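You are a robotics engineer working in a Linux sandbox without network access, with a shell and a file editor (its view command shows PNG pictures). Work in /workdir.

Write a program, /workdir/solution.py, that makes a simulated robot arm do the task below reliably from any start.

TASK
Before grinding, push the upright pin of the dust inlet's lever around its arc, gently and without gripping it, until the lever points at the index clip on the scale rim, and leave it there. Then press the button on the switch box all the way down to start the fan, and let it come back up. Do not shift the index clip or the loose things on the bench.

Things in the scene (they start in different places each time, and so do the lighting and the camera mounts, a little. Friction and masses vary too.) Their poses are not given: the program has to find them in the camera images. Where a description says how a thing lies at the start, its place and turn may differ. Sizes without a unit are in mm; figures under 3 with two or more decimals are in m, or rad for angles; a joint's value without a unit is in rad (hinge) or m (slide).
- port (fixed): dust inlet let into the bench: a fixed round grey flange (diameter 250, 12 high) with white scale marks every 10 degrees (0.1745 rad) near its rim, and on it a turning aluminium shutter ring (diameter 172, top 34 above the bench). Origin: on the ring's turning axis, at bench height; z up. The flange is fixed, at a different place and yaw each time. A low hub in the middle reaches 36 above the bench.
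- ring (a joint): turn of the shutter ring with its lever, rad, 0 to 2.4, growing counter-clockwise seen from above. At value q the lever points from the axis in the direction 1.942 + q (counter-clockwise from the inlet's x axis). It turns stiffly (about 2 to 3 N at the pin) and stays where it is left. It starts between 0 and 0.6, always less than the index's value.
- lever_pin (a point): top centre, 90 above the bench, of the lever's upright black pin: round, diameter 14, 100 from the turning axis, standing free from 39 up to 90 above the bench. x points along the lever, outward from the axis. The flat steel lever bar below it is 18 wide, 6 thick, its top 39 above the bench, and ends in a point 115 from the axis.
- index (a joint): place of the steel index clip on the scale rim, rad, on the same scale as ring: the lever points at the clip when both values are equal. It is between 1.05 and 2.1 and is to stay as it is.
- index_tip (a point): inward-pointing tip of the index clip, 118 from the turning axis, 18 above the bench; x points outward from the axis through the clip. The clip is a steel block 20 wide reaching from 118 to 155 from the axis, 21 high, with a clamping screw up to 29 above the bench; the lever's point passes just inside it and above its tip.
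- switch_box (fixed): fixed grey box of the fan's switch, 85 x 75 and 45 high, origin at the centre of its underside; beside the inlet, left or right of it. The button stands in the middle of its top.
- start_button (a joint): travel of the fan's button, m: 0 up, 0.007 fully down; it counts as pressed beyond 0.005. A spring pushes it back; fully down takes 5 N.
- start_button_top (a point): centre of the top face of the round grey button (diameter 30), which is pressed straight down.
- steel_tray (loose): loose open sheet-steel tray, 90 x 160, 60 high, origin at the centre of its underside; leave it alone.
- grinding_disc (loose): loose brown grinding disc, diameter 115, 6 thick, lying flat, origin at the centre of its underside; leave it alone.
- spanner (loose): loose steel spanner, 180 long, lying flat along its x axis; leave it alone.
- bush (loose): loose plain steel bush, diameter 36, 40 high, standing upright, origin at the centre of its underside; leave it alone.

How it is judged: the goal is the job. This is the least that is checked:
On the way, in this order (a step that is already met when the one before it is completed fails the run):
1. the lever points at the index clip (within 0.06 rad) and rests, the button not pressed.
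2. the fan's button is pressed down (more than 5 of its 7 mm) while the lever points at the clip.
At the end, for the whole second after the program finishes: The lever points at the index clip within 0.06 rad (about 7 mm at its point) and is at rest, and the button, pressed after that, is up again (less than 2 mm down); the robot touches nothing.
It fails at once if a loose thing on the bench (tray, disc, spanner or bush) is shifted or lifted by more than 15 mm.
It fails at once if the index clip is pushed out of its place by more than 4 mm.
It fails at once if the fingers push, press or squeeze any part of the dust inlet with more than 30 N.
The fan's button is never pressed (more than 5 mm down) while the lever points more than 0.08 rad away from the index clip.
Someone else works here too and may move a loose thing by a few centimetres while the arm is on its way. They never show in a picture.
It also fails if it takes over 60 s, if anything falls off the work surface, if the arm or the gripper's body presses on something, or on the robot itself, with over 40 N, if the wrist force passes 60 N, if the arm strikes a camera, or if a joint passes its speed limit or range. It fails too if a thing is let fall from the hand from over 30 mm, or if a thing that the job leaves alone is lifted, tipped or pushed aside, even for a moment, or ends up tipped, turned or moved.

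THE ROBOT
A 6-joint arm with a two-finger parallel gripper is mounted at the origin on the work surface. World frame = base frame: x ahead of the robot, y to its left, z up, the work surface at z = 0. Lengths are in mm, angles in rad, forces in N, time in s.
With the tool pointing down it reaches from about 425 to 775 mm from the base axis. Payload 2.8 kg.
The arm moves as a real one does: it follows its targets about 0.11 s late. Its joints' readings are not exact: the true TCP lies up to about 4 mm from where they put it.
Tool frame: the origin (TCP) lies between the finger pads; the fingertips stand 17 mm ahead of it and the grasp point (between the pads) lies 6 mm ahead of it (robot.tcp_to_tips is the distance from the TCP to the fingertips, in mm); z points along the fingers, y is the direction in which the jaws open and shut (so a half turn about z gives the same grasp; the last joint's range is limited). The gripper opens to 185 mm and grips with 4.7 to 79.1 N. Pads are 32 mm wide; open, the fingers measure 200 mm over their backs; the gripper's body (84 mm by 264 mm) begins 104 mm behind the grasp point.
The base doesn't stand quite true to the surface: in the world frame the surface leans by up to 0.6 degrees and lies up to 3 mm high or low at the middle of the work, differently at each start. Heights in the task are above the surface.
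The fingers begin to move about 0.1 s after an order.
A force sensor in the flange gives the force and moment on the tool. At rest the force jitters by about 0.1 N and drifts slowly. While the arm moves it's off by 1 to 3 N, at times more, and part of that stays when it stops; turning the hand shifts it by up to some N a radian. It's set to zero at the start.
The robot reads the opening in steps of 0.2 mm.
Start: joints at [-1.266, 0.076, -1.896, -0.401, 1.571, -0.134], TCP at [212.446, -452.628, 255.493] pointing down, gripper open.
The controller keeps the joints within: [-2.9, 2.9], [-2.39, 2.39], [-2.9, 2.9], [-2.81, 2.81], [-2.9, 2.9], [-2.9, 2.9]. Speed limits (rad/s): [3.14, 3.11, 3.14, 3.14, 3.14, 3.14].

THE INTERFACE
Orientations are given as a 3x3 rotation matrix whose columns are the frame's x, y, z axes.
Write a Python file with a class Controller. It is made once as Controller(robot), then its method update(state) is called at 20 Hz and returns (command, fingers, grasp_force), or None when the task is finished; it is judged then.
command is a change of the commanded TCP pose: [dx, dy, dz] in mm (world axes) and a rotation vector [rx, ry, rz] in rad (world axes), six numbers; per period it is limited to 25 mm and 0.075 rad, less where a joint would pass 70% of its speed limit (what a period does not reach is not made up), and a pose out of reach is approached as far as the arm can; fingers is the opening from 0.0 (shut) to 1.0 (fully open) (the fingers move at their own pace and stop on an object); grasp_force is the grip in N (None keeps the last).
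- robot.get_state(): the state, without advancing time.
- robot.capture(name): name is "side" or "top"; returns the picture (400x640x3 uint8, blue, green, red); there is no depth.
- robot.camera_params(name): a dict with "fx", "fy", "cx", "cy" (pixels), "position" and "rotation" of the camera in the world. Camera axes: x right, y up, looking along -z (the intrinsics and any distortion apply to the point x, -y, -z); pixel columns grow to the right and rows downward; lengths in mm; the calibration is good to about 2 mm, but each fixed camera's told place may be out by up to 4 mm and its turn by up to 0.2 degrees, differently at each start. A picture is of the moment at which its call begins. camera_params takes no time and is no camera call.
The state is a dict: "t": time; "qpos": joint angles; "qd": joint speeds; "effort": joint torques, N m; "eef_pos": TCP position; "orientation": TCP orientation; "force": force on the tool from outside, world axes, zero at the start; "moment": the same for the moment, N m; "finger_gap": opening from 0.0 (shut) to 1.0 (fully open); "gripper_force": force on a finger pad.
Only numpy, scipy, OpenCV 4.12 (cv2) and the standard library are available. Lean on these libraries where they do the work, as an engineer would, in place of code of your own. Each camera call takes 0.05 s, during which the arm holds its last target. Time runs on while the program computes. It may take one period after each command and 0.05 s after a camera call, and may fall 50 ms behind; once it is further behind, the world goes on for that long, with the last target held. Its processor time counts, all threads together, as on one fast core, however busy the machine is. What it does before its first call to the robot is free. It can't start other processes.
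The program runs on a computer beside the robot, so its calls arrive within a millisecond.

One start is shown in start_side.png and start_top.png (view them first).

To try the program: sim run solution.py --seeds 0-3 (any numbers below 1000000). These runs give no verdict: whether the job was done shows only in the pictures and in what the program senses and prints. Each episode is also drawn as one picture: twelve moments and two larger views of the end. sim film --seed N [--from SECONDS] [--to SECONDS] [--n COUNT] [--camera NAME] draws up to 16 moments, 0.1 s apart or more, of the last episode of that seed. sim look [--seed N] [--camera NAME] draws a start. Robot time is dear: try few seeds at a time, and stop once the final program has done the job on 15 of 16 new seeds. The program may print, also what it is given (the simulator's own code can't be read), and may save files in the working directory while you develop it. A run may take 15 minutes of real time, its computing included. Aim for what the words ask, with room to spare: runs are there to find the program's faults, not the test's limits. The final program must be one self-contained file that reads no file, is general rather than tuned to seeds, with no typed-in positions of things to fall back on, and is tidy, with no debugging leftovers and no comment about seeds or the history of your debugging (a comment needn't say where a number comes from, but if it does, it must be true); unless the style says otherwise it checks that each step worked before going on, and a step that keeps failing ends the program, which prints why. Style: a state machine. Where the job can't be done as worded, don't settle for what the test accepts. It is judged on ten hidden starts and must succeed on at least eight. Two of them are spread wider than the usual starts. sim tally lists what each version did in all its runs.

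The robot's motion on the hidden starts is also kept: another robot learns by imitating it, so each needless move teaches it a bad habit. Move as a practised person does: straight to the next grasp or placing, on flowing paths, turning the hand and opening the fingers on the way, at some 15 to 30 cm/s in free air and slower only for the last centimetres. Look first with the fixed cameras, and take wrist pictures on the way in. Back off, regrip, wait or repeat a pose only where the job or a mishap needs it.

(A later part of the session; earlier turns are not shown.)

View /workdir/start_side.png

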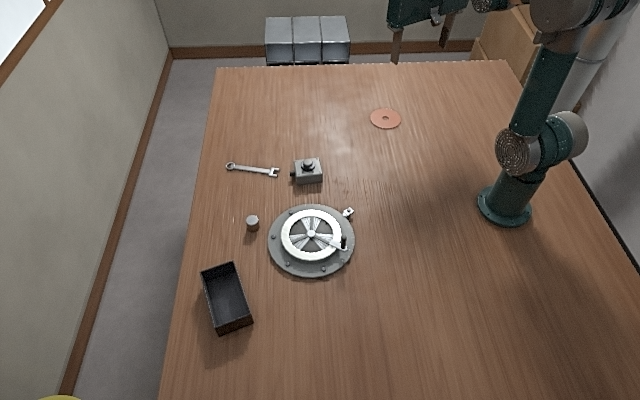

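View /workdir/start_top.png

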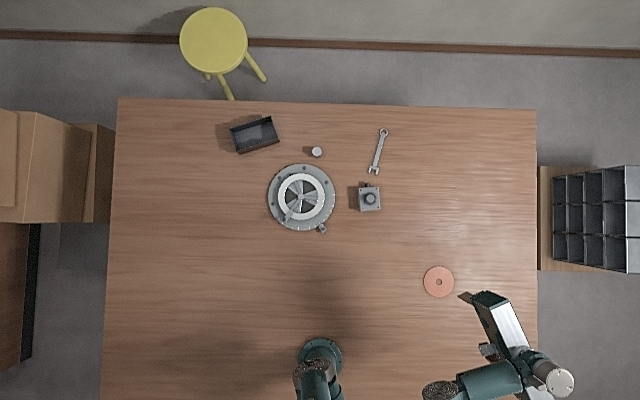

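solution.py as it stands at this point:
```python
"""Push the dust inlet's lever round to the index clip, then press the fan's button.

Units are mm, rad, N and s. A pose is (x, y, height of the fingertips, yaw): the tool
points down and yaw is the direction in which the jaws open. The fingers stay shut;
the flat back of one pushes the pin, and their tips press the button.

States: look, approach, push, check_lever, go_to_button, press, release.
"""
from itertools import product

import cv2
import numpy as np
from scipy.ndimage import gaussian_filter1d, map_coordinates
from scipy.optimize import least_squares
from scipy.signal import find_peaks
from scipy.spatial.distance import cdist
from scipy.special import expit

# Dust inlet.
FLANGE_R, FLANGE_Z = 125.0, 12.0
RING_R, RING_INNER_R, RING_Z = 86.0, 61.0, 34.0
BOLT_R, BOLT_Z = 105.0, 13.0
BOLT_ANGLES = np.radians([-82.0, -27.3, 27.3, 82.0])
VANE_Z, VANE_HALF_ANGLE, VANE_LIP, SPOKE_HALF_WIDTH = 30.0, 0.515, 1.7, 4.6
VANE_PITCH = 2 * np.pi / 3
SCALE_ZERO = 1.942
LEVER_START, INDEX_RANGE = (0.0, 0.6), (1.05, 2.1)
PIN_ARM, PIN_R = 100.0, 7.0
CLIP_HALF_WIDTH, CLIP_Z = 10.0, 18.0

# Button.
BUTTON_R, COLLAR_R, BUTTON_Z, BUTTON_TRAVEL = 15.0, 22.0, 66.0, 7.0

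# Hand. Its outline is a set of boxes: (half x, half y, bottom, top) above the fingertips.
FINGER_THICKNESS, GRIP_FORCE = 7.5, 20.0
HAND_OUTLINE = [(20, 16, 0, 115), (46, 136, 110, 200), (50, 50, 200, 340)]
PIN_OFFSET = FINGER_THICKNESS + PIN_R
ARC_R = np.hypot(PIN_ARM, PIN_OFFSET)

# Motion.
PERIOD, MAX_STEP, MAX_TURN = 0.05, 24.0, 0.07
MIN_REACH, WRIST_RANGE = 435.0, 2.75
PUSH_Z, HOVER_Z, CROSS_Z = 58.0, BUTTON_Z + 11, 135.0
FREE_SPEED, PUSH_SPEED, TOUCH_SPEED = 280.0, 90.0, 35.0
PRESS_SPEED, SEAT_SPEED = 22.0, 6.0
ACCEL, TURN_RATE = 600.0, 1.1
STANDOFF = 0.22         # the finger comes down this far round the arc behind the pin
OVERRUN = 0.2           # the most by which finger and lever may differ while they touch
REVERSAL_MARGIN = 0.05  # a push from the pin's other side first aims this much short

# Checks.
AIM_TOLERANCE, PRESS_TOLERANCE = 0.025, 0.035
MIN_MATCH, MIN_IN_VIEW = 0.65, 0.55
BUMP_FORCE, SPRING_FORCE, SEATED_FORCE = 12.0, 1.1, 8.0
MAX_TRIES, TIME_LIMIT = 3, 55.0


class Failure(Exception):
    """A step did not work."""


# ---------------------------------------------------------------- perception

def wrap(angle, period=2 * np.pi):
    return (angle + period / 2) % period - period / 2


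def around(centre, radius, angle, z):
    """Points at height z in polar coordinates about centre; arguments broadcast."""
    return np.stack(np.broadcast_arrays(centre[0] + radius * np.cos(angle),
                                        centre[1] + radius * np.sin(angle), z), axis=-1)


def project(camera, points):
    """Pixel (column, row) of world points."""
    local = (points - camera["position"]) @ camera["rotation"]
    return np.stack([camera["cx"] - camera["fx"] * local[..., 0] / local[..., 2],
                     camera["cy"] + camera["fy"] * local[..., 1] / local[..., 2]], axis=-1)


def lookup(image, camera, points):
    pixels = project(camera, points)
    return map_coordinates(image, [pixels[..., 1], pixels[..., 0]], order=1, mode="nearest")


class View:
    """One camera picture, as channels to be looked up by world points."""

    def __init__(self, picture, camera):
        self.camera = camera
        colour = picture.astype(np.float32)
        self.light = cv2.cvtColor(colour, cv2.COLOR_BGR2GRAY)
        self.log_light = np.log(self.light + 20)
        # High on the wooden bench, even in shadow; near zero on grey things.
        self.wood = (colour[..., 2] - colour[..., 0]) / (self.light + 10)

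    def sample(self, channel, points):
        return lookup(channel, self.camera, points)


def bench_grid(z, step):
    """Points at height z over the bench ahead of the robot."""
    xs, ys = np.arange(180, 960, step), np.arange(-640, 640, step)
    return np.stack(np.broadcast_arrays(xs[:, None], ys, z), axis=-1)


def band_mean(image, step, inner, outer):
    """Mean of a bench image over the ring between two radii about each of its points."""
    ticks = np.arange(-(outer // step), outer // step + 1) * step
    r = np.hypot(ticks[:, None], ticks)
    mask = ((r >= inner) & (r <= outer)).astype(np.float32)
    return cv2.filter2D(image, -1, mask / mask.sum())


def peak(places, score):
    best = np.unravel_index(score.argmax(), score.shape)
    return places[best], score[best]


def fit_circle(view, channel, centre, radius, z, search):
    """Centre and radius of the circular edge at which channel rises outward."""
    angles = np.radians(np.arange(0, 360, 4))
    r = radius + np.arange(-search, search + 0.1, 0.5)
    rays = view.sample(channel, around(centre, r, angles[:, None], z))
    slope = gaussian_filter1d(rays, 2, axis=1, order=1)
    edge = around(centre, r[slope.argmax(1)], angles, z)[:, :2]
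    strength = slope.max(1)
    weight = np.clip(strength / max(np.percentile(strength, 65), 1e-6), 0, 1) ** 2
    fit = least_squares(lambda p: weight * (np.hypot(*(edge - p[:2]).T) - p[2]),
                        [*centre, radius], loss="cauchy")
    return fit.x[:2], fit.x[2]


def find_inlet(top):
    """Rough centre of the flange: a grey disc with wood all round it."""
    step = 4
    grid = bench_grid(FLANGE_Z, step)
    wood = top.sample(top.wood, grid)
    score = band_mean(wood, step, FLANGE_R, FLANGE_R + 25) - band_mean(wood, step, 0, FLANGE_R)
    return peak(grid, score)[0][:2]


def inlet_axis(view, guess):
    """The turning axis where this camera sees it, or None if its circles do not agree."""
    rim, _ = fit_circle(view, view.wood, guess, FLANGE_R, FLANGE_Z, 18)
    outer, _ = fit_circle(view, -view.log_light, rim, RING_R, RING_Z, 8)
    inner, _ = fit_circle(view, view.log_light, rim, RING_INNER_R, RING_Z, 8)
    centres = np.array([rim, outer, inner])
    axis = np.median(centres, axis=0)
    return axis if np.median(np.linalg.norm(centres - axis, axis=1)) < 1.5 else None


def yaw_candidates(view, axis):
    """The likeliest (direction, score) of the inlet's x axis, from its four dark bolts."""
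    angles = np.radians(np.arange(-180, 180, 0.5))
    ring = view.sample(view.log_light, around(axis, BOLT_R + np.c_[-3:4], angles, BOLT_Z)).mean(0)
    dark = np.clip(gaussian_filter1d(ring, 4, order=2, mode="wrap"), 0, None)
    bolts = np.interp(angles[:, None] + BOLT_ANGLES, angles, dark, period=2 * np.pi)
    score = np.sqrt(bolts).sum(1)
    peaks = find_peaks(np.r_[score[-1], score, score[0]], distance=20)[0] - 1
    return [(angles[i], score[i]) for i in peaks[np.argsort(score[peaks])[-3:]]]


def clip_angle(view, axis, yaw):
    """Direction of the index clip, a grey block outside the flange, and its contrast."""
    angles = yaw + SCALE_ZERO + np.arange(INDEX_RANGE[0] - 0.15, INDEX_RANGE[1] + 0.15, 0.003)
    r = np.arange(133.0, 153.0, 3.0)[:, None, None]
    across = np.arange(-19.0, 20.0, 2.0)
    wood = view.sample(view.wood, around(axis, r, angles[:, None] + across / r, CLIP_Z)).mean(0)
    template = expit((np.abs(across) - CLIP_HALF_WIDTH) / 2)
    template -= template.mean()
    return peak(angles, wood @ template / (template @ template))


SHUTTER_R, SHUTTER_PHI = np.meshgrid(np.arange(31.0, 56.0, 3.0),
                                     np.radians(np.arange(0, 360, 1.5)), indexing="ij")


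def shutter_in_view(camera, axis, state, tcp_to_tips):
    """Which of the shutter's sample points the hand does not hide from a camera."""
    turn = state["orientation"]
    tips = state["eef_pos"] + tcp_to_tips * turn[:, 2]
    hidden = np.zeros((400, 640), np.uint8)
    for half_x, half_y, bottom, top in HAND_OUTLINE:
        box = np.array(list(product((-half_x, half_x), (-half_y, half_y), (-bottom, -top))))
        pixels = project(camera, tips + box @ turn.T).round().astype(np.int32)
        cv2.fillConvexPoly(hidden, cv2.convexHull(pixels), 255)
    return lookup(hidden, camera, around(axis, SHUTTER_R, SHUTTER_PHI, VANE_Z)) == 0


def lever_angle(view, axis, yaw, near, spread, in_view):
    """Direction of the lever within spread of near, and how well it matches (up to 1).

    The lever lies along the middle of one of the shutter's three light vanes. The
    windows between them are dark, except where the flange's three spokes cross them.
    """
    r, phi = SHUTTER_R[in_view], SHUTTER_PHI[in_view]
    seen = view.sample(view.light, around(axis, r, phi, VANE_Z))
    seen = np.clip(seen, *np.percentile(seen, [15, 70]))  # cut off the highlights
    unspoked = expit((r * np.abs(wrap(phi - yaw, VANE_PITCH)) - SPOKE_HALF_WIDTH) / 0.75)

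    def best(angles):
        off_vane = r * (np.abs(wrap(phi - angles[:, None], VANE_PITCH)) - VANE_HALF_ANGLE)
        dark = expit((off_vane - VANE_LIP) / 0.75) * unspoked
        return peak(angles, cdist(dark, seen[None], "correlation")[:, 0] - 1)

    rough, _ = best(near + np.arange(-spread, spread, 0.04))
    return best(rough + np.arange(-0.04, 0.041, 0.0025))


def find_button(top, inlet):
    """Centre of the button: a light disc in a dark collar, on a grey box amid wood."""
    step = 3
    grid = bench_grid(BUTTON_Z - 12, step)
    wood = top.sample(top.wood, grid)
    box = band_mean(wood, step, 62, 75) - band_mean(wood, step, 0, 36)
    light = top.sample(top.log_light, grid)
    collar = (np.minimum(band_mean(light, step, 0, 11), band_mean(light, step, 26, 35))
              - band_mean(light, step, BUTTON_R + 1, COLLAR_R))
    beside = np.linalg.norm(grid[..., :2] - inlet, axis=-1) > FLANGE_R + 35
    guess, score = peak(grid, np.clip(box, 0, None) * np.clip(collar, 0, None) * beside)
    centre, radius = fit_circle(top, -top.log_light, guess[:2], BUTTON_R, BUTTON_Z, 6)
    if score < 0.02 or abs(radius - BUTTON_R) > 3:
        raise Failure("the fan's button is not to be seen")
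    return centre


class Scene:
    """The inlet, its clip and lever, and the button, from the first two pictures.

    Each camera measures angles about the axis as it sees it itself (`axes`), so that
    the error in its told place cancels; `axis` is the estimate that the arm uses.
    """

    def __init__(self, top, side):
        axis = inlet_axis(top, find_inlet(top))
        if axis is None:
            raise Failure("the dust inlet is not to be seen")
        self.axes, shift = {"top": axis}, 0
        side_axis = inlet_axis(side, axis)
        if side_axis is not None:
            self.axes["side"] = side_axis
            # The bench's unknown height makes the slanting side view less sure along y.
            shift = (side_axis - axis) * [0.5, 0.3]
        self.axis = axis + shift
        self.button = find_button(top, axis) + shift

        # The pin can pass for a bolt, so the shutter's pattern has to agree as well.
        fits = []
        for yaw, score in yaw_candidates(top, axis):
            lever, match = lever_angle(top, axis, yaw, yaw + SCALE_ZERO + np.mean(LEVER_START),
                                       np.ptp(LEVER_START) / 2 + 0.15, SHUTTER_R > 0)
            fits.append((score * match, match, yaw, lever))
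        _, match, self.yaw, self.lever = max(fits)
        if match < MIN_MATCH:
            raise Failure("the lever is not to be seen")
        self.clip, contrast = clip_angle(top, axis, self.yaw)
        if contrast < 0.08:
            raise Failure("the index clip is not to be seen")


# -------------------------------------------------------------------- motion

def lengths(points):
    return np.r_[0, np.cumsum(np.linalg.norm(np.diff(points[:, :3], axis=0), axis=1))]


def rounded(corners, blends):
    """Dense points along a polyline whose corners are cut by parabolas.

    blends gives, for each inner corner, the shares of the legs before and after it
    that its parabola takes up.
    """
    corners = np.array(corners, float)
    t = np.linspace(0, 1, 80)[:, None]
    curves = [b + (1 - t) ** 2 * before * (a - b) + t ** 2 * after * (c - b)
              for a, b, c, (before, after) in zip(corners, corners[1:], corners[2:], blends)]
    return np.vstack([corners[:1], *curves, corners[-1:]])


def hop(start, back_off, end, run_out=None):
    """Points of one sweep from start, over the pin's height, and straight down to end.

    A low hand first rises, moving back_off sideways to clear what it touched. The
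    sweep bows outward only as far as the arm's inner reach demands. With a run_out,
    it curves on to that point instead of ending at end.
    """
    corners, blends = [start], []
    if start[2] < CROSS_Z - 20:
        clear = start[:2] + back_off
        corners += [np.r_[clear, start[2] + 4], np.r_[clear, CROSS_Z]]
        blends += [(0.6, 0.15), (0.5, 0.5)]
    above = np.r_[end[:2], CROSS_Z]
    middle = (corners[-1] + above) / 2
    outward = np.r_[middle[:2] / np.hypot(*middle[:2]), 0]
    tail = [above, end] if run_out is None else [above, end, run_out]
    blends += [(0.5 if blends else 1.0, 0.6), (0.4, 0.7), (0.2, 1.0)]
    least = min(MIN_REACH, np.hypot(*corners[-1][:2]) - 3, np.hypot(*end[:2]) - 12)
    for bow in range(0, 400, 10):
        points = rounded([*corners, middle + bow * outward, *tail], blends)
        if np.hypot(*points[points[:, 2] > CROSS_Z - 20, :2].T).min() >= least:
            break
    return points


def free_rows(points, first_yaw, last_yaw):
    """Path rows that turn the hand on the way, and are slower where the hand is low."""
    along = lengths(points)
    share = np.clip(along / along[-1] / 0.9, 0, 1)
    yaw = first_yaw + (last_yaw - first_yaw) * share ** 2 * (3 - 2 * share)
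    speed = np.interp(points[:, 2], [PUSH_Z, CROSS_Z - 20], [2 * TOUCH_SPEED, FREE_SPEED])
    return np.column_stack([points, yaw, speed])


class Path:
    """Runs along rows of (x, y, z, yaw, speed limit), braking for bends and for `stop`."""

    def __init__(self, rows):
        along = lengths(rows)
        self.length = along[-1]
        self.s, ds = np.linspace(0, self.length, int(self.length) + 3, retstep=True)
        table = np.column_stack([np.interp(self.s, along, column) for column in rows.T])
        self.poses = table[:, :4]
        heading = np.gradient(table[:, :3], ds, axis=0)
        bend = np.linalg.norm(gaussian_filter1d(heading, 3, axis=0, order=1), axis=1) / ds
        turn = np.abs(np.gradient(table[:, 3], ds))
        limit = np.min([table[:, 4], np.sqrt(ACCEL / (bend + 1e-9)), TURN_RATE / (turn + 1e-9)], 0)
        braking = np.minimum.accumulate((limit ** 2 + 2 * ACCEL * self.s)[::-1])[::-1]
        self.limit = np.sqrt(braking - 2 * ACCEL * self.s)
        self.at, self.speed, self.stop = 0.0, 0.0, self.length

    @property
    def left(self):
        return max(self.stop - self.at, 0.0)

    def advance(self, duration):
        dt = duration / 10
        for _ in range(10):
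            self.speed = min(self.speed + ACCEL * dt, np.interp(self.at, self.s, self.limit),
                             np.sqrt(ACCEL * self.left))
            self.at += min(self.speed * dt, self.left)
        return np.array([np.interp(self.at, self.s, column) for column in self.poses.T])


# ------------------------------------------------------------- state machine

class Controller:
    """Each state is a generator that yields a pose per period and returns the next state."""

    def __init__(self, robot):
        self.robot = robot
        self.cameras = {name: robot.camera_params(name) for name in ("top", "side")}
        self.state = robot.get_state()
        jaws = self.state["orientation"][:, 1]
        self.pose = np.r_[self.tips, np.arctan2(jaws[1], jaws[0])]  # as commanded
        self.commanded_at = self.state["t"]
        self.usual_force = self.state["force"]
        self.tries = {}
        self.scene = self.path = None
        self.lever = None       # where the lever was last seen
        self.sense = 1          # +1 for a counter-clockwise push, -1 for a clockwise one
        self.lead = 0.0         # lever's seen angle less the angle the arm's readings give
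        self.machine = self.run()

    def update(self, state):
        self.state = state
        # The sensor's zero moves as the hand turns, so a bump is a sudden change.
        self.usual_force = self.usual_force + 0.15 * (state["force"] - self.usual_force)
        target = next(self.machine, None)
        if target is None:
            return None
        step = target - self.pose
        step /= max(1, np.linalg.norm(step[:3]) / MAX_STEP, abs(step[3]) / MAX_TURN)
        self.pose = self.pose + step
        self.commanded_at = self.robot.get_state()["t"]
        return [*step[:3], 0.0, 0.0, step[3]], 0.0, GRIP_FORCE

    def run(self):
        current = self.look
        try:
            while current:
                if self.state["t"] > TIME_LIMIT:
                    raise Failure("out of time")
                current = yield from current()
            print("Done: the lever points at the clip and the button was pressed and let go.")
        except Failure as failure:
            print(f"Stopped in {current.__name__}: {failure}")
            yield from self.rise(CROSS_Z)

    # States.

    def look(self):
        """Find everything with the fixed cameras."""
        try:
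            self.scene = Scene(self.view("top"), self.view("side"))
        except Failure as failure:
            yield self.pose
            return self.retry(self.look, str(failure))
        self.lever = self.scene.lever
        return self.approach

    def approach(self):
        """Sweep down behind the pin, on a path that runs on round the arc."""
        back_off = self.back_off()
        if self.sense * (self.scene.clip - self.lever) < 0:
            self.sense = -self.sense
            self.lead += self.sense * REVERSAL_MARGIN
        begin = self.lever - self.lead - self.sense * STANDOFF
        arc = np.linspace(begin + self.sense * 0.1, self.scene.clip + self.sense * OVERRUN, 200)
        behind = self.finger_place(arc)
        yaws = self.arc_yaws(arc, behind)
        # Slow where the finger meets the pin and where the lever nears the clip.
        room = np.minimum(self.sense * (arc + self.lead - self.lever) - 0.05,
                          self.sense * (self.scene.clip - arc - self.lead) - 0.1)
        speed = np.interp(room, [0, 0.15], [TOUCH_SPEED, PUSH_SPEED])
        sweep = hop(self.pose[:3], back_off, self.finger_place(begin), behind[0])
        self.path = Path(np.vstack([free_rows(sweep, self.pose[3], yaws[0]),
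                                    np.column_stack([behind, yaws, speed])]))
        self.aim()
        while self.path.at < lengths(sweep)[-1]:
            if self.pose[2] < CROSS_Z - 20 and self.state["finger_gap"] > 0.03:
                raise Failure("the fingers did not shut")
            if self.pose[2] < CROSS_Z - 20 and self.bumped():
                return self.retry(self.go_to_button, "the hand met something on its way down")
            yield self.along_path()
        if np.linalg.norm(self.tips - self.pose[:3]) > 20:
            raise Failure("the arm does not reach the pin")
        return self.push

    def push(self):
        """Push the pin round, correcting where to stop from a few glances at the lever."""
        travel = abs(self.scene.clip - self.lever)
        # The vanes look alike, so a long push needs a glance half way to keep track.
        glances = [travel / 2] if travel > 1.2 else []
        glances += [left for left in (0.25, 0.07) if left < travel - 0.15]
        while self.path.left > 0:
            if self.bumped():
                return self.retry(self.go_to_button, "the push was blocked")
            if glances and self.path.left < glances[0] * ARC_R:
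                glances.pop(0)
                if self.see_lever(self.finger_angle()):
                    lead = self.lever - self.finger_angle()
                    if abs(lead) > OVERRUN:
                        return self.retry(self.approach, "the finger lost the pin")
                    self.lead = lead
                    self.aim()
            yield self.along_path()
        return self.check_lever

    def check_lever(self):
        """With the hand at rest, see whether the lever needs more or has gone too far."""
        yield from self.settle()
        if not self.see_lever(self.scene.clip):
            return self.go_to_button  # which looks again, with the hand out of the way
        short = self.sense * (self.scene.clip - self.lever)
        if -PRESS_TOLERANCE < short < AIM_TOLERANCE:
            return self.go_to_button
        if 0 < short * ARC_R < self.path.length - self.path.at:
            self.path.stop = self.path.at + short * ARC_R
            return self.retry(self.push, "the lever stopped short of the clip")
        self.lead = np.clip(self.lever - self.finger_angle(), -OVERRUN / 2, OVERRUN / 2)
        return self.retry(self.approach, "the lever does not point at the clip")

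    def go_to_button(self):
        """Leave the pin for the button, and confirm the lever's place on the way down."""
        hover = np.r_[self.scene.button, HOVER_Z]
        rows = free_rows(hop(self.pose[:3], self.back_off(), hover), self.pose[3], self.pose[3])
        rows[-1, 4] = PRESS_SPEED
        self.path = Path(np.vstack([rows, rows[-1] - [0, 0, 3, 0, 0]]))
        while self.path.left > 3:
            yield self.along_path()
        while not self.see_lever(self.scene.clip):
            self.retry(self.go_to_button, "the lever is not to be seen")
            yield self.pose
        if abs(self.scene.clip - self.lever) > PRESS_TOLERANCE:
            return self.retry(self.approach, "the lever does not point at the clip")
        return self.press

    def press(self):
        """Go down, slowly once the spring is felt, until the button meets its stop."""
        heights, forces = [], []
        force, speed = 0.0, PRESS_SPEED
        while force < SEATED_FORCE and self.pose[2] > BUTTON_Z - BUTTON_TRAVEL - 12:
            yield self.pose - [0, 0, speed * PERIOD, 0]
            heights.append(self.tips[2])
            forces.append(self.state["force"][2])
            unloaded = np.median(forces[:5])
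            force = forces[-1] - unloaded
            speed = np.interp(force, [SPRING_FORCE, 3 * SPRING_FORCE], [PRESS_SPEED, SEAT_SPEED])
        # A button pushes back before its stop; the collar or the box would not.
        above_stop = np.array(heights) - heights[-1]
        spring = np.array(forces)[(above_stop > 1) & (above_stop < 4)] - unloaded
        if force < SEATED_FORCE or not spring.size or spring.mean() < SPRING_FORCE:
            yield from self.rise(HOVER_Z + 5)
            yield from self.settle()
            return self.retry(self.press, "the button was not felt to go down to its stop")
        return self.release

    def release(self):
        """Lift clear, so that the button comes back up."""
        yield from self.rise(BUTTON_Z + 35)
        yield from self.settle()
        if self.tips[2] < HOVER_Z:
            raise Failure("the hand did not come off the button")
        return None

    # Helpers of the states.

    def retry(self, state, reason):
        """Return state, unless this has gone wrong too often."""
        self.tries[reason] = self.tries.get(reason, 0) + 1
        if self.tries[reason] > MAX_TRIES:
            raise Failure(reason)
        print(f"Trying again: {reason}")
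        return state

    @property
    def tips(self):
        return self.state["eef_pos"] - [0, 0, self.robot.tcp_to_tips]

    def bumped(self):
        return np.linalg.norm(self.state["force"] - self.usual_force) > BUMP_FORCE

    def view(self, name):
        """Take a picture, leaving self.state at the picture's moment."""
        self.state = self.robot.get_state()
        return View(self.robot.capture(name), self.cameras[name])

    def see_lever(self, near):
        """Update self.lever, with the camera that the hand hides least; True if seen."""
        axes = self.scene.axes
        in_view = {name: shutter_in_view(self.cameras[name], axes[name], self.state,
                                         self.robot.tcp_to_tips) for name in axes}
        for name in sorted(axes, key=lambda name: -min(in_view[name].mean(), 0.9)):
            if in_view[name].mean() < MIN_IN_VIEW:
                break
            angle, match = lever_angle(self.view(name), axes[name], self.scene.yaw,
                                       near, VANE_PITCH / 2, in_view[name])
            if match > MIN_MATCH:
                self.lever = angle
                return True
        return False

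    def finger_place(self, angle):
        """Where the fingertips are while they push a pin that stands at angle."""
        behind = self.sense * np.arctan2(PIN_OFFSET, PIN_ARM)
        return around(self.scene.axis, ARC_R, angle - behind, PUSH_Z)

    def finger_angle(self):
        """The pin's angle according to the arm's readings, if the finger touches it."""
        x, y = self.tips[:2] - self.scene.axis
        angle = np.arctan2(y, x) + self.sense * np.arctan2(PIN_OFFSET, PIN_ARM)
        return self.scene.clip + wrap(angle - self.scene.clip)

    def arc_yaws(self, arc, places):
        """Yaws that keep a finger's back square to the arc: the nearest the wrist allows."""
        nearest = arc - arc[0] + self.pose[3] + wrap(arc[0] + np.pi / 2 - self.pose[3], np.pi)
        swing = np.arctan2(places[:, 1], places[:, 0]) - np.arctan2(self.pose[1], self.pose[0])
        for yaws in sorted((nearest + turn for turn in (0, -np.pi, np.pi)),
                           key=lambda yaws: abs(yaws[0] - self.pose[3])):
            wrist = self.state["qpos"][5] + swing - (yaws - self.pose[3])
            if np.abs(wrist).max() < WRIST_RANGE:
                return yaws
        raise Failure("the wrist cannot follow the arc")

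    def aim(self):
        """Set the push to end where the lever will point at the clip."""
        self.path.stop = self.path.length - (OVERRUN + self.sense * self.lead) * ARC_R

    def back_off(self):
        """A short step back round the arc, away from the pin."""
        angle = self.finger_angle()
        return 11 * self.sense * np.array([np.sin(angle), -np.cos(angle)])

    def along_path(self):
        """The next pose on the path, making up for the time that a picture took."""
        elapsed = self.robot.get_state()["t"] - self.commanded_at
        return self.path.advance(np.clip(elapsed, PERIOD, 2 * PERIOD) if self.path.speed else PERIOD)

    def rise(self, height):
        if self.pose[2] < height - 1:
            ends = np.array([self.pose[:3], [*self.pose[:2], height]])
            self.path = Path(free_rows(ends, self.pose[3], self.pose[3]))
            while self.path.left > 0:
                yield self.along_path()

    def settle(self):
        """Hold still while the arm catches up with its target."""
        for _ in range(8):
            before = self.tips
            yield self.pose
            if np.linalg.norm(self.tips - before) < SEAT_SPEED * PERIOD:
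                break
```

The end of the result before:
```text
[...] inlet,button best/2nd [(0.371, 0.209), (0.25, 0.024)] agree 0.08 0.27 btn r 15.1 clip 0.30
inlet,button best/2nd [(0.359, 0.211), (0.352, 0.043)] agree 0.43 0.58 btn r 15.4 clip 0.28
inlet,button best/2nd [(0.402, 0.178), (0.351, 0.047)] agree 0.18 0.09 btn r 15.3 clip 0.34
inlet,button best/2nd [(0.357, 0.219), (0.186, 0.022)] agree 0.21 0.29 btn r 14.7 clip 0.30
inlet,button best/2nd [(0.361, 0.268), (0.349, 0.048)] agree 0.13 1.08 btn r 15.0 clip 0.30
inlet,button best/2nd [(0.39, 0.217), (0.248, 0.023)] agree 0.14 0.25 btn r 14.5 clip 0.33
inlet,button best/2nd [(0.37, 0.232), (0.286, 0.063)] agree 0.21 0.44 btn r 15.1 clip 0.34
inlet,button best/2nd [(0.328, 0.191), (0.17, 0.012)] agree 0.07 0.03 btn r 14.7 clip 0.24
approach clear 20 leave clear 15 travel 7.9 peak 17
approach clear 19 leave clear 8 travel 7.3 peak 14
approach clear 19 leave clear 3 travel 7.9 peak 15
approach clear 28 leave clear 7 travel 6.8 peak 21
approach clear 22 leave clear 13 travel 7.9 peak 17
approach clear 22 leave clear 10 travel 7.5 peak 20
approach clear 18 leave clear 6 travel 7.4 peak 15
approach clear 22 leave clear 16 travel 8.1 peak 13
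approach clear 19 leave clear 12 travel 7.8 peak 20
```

```bash
cd /workdir; python3 - <<'E'
s=open('solution.py').read()
def R(a,b):
    global s
    assert s.count(a)==1,a
    s=s.replace(a,b)
R('''a grey disc with wood all round it."""''','''a grey disc amid wood, with a light ring on it."""''')
R('''    score = band_mean(wood, step, FLANGE_R, FLANGE_R + 25) - band_mean(wood, step, 0, FLANGE_R)
    return peak(grid, score)[0][:2]
''','''    disc = band_mean(wood, step, FLANGE_R, FLANGE_R + 25) - band_mean(wood, step, 0, FLANGE_R)
    light = top.sample(top.log_light, grid + [0, 0, RING_Z - FLANGE_Z])
    ring = band_mean(light, step, RING_INNER_R, RING_R) - band_mean(light, step, 25, RING_INNER_R)
    return peak(grid, np.clip(disc, 0, None) * np.clip(ring, 0, None))[0][:2]
''')
R('''            print("Done: the lever points at the clip and the button was pressed and let go.")
''','''            print(f"Done: lever {self.lever - self.scene.clip:+.3f} rad from the clip, "
                  "button pressed and let go.")
''')
open('solution.py','w').write(s)
E
python3 t9.py | head -16; python3 -m pyflakes solution.py; sim run solution.py --seeds 200-207
```

```text
inlet,button best/2nd [(0.223, 0.051), (0.356, 0.066)] agree 0.02 0.28 btn r 15.3 clip 0.37
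inlet,button best/2nd [(0.199, 0.059), (0.302, 0.026)] agree 0.1 0.21 btn r 15.2 clip 0.31
inlet,button best/2nd [(0.212, 0.06), (0.439, 0.053)] agree 0.24 0.45 btn r 15.3 clip 0.33
inlet,button best/2nd [(0.183, 0.05), (0.364, 0.032)] agree 0.34 0.16 btn r 15.6 clip 0.25
inlet,button best/2nd [(0.226, 0.059), (0.326, 0.034)] agree 0.23 0.29 btn r 14.8 clip 0.32
inlet,button best/2nd [(0.17, 0.045), (0.288, 0.053)] agree 0.18 0.92 btn r 15.3 clip 0.33
inlet,button best/2nd [(0.179, 0.051), (0.328, 0.036)] agree 0.48 0.62 btn r 15.7 clip 0.28
inlet,button best/2nd [(0.228, 0.056), (0.42, 0.051)] agree 0.19 0.35 btn r 15.6 clip 0.34
inlet,button best/2nd [(0.183, 0.029), (0.25, 0.024)] agree 0.08 0.27 btn r 15.1 clip 0.30
inlet,button best/2nd [(0.159, 0.056), (0.352, 0.043)] agree 0.43 0.58 btn r 15.4 clip 0.28
inlet,button best/2nd [(0.184, 0.057), (0.351, 0.047)] agree 0.18 0.09 btn r 15.3 clip 0.34
inlet,button best/2nd [(0.194, 0.026), (0.186, 0.022)] agree 0.18 0.29 btn r 14.7 clip 0.30
inlet,button best/2nd [(0.185, 0.055), (0.349, 0.048)] agree 0.13 1.08 btn r 15.0 clip 0.30
inlet,button best/2nd [(0.206, 0.034), (0.248, 0.023)] agree 0.14 0.25 btn r 14.5 clip 0.33
inlet,button best/2nd [(0.169, 0.049), (0.286, 0.063)] agree 0.21 0.44 btn r 15.1 clip 0.34
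inlet,button best/2nd [(0.128, 0.019), (0.17, 0.012)] agree 0.05 0.03 btn r 14.7 clip 0.24
seed 200: ran (13.25 s, 0.05 s of it while the program computed)
  peaks (forces smoothed over 0.04 s; joint_speed as a share of its limit): {'wrist_N': 16.5, 'joint_speed': 0.37}
  printed:
    Done: lever -0.005 rad from the clip, button pressed and let go.
seed 201: ran (12.85 s)
  peaks (forces smoothed over 0.04 s; joint_speed as a share of its limit): {'wrist_N': 16.05, 'joint_speed': 0.4}
  printed:
    Done: lever +0.020 rad from the clip, button pressed and let go.
seed 202: ran (12.2 s, 0.05 s of it while the program computed)
  peaks (forces smoothed over 0.04 s; joint_speed as a share of its limit): {'wrist_N': 20.51, 'joint_speed': 0.34}
  printed:
    Done: lever -0.005 rad from the clip, button pressed and let go.
seed 203: ran (11.3 s)
  peaks (forces smoothed over 0.04 s; joint_speed as a share of its limit): {'wrist_N': 16.55, 'joint_speed': 0.32}
  printed:
    Done: lever +0.000 rad from the clip, button pressed and let go.
seed 204: ran (11.85 s)
  peaks (forces smoothed over 0.04 s; joint_speed as a share of its limit): {'wrist_N': 17.57, 'joint_speed': 0.32}
  printed:
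    Done: lever +0.000 rad from the clip, button pressed and let go.
seed 205: ran (12.0 s)
  peaks (forces smoothed over 0.04 s; joint_speed as a share of its limit): {'wrist_N': 16.88, 'joint_speed': 0.32}
  printed:
    Done: lever +0.008 rad from the clip, button pressed and let go.
seed 206: ran (12.95 s)
  peaks (forces smoothed over 0.04 s; joint_speed as a share of its limit): {'wrist_N': 19.76, 'joint_speed': 0.4}
  printed:
    Done: lever +0.013 rad from the clip, button pressed and let go.
seed 207: ran (12.5 s)
  peaks (forces smoothed over 0.04 s; joint_speed as a share of its limit): {'wrist_N': 16.85, 'joint_speed': 0.4}
  printed:
    Done: lever +0.010 rad from the clip, button pressed and let go.
seed 200 drawn, picture: /workdir/pics/film_35_200.png
seed 201 drawn, picture: /workdir/pics/film_35_201.png
seed 202 drawn, picture: /workdir/pics/film_35_202.png
seed 203 drawn, picture: /workdir/pics/film_35_203.png
seed 204 drawn, picture: /workdir/pics/film_35_204.png
seed 205 drawn, picture: /workdir/pics/film_35_205.png
seed 206 drawn, picture: /workdir/pics/film_35_206.png
seed 207 drawn, picture: /workdir/pics/film_35_207.png
8 run
```

```bash
cd /workdir; sim run solution.py --seeds 208-215 | grep -v drawn; cat > ends.py <<'E'
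import cv2,glob,numpy as np
T=[];U=[]
for s in range(200,216):
    im=cv2.imread(sorted(glob.glob('pics/film_*_%d.png'%s))[-1]);top=im[675:,:600]
    f=top.astype(np.float32);w=(f[...,2]-f[...,0])/(f.mean(2)+10);g=np.arange(-48,49);R=np.hypot(*np.meshgrid(g,g))
    k=((R>39)&(R<47))/((R>39)&(R<47)).sum()-(R<38)/(R<38).sum();sc=cv2.filter2D(w,-1,k.astype(np.float32))[170:300,170:440]
    i,j=np.unravel_index(sc.argmax(),sc.shape);i+=170;j+=170
    o=cv2.resize(top[i-55:i+60,j-57:j+58],None,fx=3.6,fy=3.6,interpolation=cv2.INTER_CUBIC);cv2.putText(o,str(s),(4,20),0,.7,(0,255,255),2);T.append(o)
    a=cv2.resize(im[:225,:300],(240,180));b=cv2.resize(im[450:675,900:],(240,180));U.append(np.hstack([a,b]))
cv2.imwrite('e.png',np.vstack([np.hstack(T[i:i+4]) for i in range(0,16,4)]))
cv2.imwrite('e2.png',np.vstack([np.hstack(U[i:i+4]) for i in range(0,16,4)]))
E
python3 ends.py; sim tally; cp pics/film_35_201.png one.png
```

View /workdir/e.png

View /workdir/e2.png

View /workdir/one.png

```text
seed 208: ran (12.05 s)
  peaks (forces smoothed over 0.04 s; joint_speed as a share of its limit): {'wrist_N': 15.45, 'joint_speed': 0.39}
  printed:
    Done: lever -0.017 rad from the clip, button pressed and let go.
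seed 209: ran (11.3 s)
  peaks (forces smoothed over 0.04 s; joint_speed as a share of its limit): {'wrist_N': 19.11, 'joint_speed': 0.34}
  printed:
    Done: lever +0.018 rad from the clip, button pressed and let go.
seed 210: ran (11.25 s, 0.05 s of it while the program computed)
  peaks (forces smoothed over 0.04 s; joint_speed as a share of its limit): {'wrist_N': 20.97, 'joint_speed': 0.41}
  printed:
    Done: lever +0.010 rad from the clip, button pressed and let go.
seed 211: ran (13.0 s, 0.05 s of it while the program computed)
  peaks (forces smoothed over 0.04 s; joint_speed as a share of its limit): {'wrist_N': 17.32, 'joint_speed': 0.4}
  printed:
    Done: lever -0.022 rad from the clip, button pressed and let go.
seed 212: ran (11.7 s)
  peaks (forces smoothed over 0.04 s; joint_speed as a share of its limit): {'wrist_N': 14.78, 'joint_speed': 0.4}
  printed:
    Done: lever -0.005 rad from the clip, button pressed and let go.
seed 213: ran (12.3 s)
  peaks (forces smoothed over 0.04 s; joint_speed as a share of its limit): {'wrist_N': 16.85, 'joint_speed': 0.41}
  printed:
    Done: lever -0.005 rad from the clip, button pressed and let go.
seed 214: ran (11.75 s)
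  peaks (forces smoothed over 0.04 s; joint_speed as a share of its limit): {'wrist_N': 16.08, 'joint_speed': 0.34}
  printed:
    Done: lever -0.010 rad from the clip, button pressed and let go.
seed 215: ran (12.15 s)
  peaks (forces smoothed over 0.04 s; joint_speed as a share of its limit): {'wrist_N': 16.29, 'joint_speed': 0.41}
  printed:
    Done: lever -0.015 rad from the clip, button pressed and let go.
8 run
version 1, grab.py: 2 runs, on seeds 0-1; peak wrist force 0 N, highest fall 0 mm, largest shift of a thing to be left alone 0 mm
version 2, grab.py: 10 runs, on seeds 2-11; peak wrist force 0 N, highest fall 0 mm, largest shift of a thing to be left alone 0 mm
version 3, dev1.py: 1 runs, on seeds 0; peak wrist force 25 N, highest fall 0 mm, largest shift of a thing to be left alone 0 mm
version 4, dev.py: 4 runs, on seeds 5-6,9-10; peak wrist force 24 N, highest fall 0 mm, largest shift of a thing to be left alone 0 mm
version 5, dev.py: 3 runs, on seeds 2-4; peak wrist force 19 N, highest fall 0 mm, largest shift of a thing to be left alone 0 mm
version 6, devA.py: 1 runs, on seeds 1; peak wrist force 5 N, highest fall 0 mm, largest shift of a thing to be left alone 0 mm
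version 7, devB.py: 1 runs, on seeds 11; peak wrist force 22 N, highest fall 0 mm, largest shift of a thing to be left alone 0 mm
version 8, devA.py: 1 runs, on seeds 1; peak wrist force 17 N, highest fall 0 mm, largest shift of a thing to be left alone 0 mm
version 9, dev.py: 4 runs, on seeds 100-103; peak wrist force 22 N, highest fall 0 mm, largest shift of a thing to be left alone 0 mm
version 10, solution.py as it stands: 16 runs, on seeds 200-215; peak wrist force 21 N, highest fall 0 mm, largest shift of a thing to be left alone 0 mm
```

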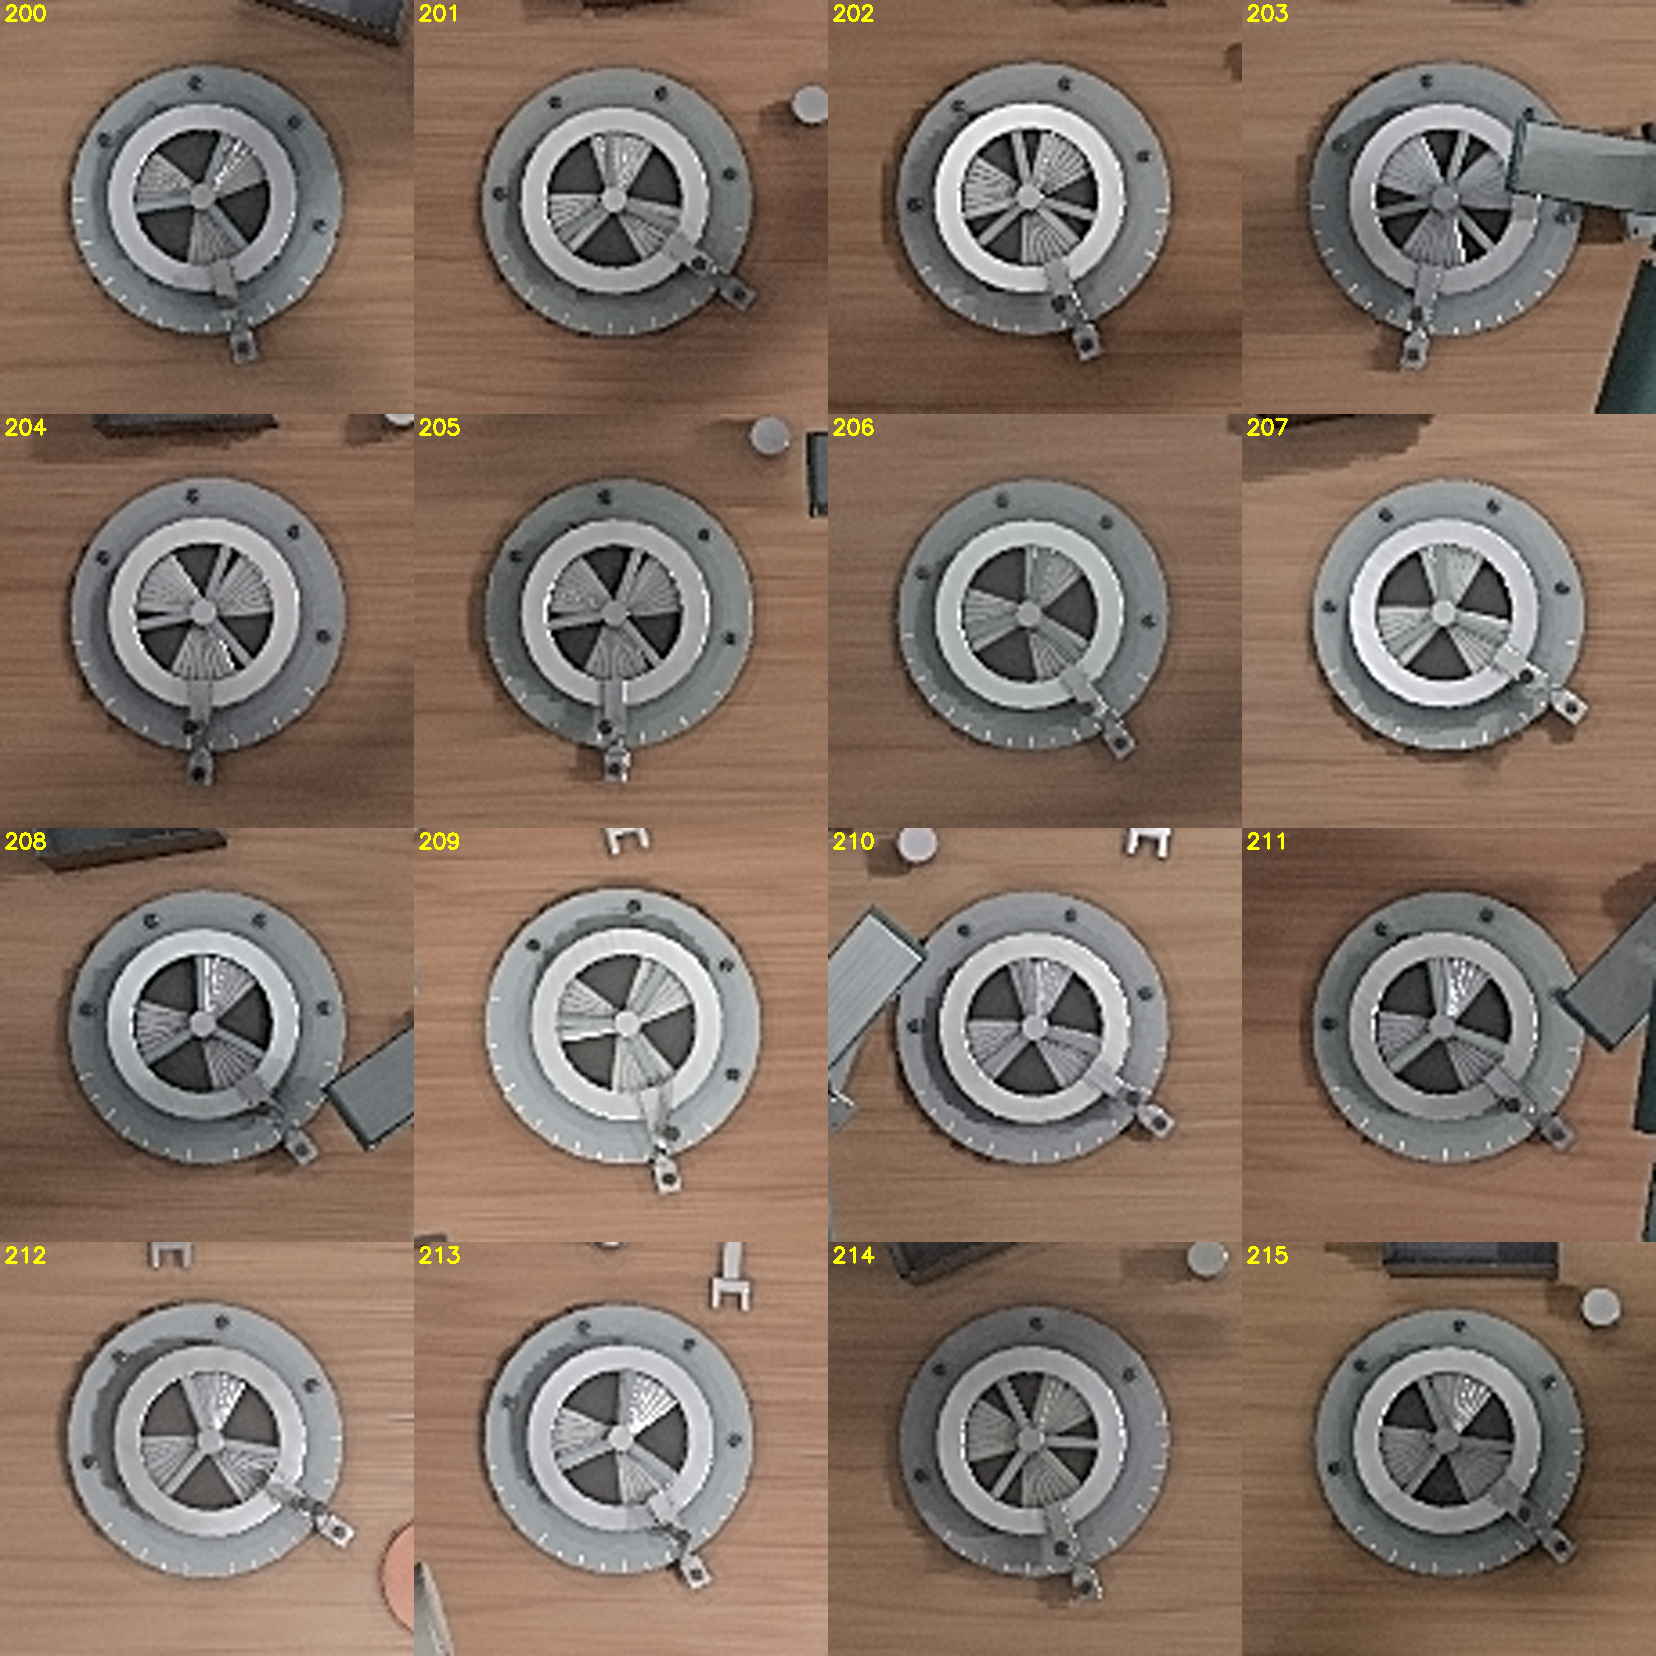

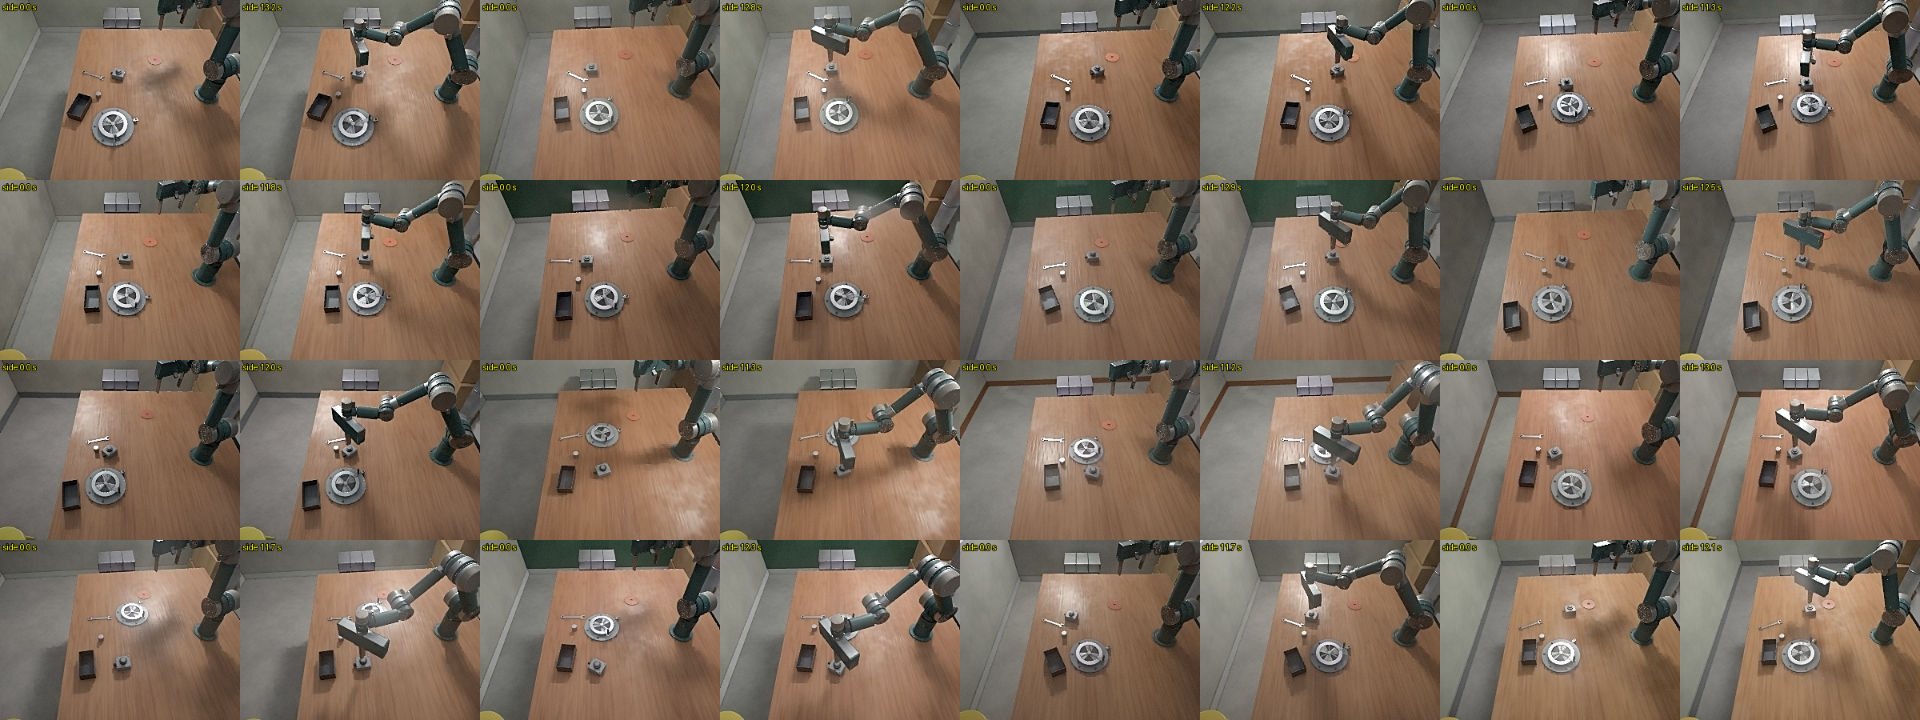

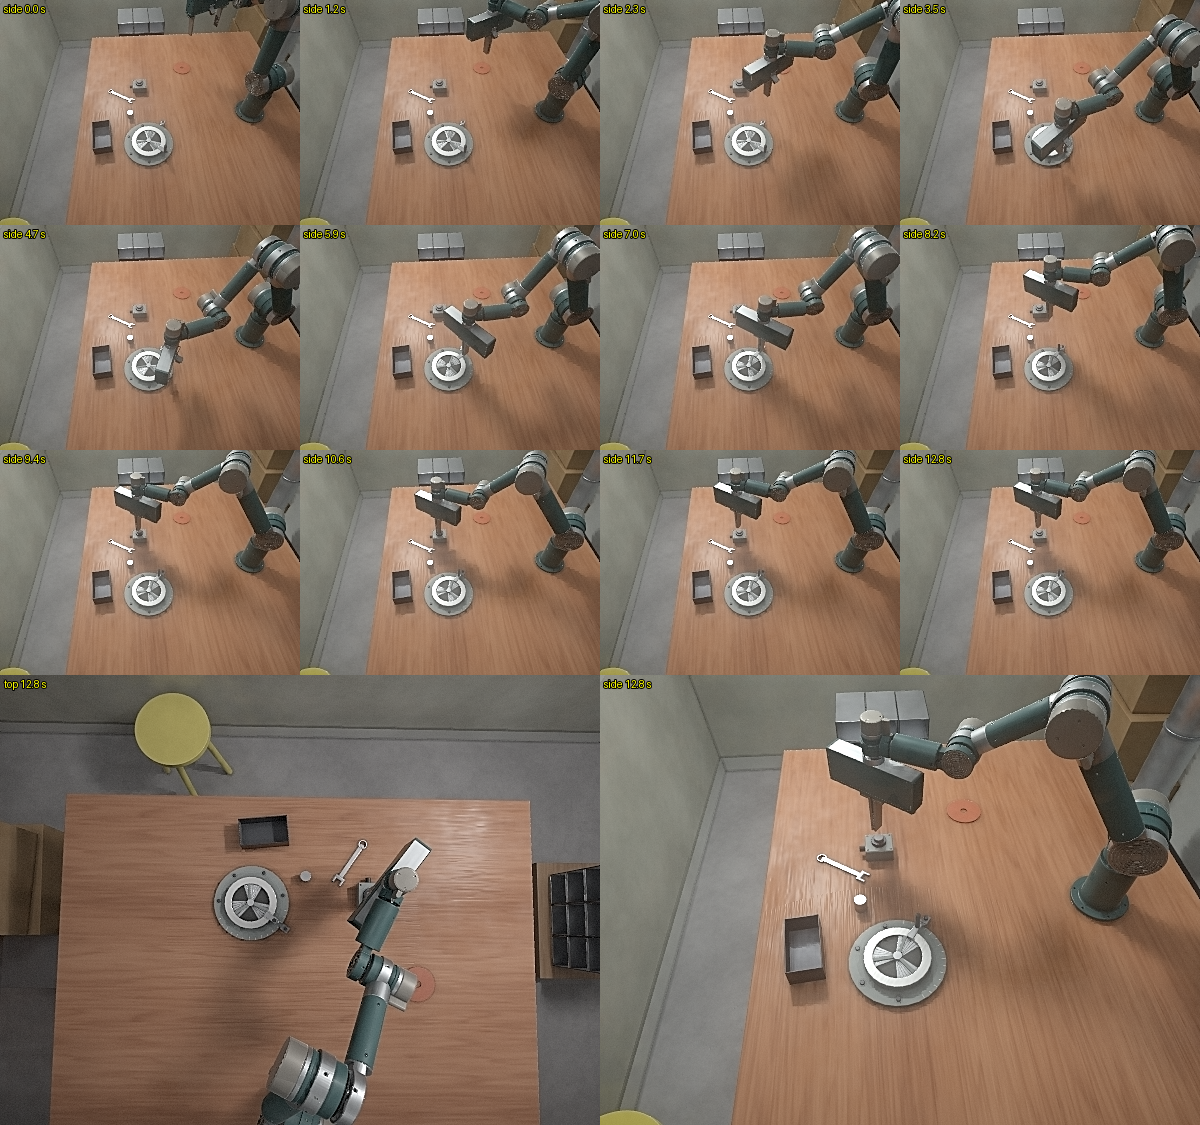

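```bash
cd /workdir; mkdir -p scratch; mv t?.py dev*.py grab.py util.py fin.py lg.py ends.py mkdev.sh data scratch/; mv all_*.png [bcefmpz].png e2.png r?.png one.png scratch/; ls; grep -nE "seed|open\(|pickle|debug" solution.py; grep -n "print" solution.py; wc -l solution.py; sim tally | tail -1
```

```text
pics
scratch
solution.py
start_side.png
start_top.png
387:            print(f"Done: lever {self.lever - self.scene.clip:+.3f} rad from the clip, "
390:            print(f"Stopped in {current.__name__}: {failure}")
517:        print(f"Trying again: {reason}")
596 solution.py
version 10, solution.py as it stands: 16 runs, on seeds 200-215; peak wrist force 21 N, highest fall 0 mm, largest shift of a thing to be left alone 0 mm
```

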